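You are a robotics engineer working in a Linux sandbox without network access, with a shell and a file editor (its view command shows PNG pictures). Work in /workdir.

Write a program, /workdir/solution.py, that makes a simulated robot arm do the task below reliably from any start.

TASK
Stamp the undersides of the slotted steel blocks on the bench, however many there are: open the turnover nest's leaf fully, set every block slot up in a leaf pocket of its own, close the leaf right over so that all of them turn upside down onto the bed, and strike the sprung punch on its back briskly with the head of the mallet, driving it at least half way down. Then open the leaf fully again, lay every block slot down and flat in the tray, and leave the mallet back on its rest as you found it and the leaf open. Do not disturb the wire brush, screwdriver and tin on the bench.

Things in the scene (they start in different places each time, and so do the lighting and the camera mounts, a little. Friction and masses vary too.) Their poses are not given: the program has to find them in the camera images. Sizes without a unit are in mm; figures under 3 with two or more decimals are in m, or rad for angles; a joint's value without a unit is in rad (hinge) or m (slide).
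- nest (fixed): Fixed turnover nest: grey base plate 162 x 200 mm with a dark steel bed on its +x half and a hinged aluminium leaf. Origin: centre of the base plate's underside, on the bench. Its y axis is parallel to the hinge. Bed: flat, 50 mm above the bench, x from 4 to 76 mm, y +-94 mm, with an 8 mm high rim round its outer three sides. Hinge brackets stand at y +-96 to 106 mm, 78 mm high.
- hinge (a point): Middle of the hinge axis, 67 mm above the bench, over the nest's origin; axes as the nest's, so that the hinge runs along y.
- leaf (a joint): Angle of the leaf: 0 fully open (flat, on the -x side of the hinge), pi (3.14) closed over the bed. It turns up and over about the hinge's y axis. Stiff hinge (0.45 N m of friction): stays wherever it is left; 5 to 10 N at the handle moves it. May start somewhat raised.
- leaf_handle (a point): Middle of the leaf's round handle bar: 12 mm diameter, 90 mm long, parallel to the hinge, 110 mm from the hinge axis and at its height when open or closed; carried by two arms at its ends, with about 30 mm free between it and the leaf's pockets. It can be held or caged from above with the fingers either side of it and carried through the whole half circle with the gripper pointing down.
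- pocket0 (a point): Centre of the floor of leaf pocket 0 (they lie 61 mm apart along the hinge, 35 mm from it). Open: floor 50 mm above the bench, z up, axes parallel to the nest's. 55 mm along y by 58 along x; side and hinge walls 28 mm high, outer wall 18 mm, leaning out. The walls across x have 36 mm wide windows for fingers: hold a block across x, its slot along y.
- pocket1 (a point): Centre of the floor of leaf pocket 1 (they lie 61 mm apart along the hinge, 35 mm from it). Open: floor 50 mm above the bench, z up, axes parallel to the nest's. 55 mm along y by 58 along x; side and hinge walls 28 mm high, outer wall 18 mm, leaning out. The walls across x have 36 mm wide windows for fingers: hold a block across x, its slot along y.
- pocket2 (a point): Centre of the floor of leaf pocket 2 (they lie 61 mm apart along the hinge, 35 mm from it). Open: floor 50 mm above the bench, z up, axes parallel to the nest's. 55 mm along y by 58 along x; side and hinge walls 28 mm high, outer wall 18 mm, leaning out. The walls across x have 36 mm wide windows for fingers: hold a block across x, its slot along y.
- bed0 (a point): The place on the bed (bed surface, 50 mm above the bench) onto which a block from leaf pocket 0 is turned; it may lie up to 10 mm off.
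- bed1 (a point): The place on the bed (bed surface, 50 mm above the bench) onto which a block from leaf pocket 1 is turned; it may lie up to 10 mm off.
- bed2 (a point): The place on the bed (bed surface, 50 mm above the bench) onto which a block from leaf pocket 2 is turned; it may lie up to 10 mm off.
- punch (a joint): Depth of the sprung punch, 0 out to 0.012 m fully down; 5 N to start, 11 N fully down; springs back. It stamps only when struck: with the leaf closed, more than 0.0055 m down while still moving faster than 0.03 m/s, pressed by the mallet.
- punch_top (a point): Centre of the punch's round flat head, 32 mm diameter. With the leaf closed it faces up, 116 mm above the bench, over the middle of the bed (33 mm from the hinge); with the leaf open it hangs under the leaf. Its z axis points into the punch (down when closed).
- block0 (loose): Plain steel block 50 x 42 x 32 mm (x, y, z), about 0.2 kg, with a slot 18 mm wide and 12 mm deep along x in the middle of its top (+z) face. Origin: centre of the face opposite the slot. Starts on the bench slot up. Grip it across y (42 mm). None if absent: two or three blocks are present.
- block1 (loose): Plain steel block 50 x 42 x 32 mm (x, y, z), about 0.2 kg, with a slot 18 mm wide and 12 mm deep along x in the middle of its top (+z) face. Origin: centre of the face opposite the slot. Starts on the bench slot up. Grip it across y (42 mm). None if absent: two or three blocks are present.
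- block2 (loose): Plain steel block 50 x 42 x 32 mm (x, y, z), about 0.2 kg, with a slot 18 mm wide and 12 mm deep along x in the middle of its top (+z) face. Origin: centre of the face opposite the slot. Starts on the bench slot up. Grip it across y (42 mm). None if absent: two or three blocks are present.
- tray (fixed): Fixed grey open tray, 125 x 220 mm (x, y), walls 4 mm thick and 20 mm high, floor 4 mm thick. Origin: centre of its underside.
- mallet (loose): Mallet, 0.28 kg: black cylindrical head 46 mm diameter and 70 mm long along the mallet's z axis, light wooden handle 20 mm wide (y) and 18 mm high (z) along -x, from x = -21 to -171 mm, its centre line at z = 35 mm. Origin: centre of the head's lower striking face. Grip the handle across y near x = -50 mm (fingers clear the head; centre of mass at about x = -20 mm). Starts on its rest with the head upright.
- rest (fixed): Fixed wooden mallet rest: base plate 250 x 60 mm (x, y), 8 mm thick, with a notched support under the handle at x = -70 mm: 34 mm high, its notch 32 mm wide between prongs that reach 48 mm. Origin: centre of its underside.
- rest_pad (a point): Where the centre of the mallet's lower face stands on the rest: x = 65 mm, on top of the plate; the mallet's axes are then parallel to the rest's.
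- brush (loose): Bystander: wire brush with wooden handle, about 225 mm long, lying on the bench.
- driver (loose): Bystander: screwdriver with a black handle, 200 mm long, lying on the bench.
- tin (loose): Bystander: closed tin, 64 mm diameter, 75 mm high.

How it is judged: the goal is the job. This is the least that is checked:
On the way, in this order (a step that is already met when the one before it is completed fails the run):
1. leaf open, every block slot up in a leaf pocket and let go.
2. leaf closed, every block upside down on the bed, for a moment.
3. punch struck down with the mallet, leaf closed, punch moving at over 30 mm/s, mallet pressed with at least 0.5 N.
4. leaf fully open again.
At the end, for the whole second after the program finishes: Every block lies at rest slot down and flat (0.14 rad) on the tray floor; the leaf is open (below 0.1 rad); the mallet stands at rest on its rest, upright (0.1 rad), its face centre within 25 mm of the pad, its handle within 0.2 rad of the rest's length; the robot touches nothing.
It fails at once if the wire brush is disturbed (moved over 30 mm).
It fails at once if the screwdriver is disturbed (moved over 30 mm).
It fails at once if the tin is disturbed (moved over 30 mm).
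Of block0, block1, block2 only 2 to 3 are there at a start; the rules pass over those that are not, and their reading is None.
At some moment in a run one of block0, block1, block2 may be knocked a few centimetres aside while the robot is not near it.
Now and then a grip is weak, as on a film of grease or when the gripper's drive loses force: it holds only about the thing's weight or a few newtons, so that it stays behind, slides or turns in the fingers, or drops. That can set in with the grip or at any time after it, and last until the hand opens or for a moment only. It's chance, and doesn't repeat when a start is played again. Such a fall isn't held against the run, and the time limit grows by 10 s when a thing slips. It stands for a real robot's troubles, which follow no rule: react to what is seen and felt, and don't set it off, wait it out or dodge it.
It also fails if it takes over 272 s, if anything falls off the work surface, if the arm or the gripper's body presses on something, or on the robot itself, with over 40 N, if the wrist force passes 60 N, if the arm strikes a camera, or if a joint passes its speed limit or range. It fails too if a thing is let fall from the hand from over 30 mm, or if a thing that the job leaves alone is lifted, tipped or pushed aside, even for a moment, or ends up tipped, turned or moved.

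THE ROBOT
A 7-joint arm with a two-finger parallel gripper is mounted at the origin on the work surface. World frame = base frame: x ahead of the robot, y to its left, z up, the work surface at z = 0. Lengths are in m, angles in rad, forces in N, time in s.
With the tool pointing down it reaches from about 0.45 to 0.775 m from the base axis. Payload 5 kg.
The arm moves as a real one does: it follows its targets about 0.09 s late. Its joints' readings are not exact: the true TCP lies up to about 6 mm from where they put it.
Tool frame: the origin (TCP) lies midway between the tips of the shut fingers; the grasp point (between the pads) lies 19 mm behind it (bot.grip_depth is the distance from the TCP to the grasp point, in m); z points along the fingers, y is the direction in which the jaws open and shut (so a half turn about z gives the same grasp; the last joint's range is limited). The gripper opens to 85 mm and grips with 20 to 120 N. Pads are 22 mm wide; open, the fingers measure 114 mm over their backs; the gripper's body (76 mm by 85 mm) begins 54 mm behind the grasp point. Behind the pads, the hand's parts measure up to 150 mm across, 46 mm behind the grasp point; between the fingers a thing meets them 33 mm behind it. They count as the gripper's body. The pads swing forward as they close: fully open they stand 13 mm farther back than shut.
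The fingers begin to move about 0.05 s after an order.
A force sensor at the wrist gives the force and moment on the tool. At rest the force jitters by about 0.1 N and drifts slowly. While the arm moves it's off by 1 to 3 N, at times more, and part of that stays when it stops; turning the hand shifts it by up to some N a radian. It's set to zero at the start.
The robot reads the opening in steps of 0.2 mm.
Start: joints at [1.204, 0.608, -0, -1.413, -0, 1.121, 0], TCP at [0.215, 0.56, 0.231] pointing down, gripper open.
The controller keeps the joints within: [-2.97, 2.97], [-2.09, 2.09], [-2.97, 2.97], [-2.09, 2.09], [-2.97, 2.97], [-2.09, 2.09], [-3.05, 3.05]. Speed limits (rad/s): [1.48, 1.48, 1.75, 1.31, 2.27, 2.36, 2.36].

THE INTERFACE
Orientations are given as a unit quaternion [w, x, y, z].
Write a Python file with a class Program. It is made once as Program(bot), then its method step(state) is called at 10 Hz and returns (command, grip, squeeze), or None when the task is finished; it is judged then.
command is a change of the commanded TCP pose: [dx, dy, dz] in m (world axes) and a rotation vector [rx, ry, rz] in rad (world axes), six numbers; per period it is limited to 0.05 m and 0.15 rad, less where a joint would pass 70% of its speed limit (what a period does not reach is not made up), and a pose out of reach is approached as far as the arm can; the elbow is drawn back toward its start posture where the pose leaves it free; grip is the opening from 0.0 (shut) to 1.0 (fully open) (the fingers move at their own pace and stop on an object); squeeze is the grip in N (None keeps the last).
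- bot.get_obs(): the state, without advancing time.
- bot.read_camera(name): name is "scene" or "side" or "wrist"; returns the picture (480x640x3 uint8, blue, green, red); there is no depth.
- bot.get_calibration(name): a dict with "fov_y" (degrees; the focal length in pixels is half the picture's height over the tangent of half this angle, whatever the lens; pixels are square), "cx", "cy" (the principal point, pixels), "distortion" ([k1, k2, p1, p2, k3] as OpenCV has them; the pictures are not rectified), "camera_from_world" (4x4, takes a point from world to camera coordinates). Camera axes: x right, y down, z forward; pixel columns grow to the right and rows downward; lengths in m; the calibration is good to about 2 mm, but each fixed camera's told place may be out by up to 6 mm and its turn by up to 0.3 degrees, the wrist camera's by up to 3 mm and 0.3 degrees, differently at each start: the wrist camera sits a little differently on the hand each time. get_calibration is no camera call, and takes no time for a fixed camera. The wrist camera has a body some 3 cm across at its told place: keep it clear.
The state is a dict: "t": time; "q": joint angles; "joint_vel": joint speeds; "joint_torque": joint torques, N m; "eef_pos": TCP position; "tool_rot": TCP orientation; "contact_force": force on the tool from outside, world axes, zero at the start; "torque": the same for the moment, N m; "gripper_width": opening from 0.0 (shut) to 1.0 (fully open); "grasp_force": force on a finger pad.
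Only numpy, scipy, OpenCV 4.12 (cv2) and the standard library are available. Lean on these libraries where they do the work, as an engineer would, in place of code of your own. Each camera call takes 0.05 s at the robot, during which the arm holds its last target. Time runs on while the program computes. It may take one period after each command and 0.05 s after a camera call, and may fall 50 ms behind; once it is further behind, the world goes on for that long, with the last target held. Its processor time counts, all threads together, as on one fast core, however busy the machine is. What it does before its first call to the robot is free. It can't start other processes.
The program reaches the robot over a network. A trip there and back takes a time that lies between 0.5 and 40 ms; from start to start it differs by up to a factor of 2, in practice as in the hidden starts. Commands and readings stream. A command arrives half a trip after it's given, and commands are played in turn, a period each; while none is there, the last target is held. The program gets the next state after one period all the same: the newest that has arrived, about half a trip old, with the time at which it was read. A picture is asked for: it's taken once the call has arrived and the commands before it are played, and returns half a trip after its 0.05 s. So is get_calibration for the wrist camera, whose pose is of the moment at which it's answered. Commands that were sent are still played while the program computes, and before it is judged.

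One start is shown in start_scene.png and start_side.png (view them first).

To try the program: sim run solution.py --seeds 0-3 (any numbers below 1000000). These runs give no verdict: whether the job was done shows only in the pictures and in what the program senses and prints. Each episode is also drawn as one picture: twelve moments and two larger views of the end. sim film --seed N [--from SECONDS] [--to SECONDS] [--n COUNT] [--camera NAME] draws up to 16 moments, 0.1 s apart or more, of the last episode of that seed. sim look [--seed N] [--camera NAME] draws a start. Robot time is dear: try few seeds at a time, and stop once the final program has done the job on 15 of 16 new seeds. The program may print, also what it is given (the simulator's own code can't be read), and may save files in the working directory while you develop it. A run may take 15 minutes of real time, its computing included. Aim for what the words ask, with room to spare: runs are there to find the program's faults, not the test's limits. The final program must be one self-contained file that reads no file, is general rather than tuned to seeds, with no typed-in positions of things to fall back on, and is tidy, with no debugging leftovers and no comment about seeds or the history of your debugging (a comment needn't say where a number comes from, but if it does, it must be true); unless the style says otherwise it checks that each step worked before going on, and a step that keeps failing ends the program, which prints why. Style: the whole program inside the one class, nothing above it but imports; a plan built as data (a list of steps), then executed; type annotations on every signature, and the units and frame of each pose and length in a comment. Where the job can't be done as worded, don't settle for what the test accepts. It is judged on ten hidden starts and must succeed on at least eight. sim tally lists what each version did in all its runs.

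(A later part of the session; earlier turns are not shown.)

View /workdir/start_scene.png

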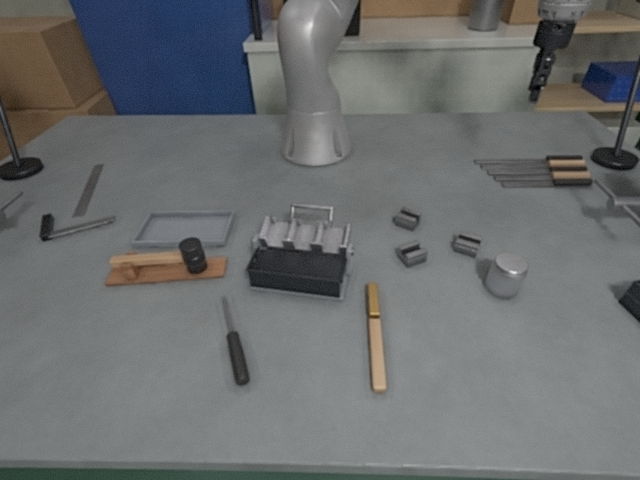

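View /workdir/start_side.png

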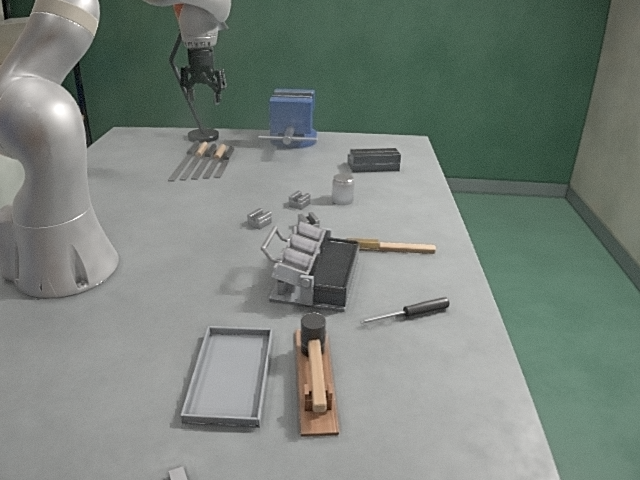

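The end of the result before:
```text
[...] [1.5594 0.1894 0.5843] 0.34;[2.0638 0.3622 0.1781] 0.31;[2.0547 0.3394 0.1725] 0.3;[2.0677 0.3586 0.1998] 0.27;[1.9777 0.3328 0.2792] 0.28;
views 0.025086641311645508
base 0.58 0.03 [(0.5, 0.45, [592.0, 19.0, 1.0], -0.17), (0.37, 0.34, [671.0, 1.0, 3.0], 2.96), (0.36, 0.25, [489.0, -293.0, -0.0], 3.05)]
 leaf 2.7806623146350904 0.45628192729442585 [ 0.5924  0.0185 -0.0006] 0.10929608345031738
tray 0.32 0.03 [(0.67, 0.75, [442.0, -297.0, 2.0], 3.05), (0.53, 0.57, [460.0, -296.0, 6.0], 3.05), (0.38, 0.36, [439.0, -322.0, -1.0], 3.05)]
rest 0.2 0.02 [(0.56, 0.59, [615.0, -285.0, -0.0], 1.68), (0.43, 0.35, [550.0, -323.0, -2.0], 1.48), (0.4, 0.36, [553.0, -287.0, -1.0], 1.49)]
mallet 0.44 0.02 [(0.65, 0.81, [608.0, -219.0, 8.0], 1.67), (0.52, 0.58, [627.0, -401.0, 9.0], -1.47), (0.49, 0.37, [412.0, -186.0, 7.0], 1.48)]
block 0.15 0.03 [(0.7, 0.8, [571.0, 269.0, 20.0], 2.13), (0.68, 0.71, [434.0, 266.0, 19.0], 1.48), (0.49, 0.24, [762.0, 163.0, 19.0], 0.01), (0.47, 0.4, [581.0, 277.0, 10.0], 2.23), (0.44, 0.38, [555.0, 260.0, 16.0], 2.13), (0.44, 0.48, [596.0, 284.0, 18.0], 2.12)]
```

View /workdir/pics/t.png

View /workdir/pics/t2.png

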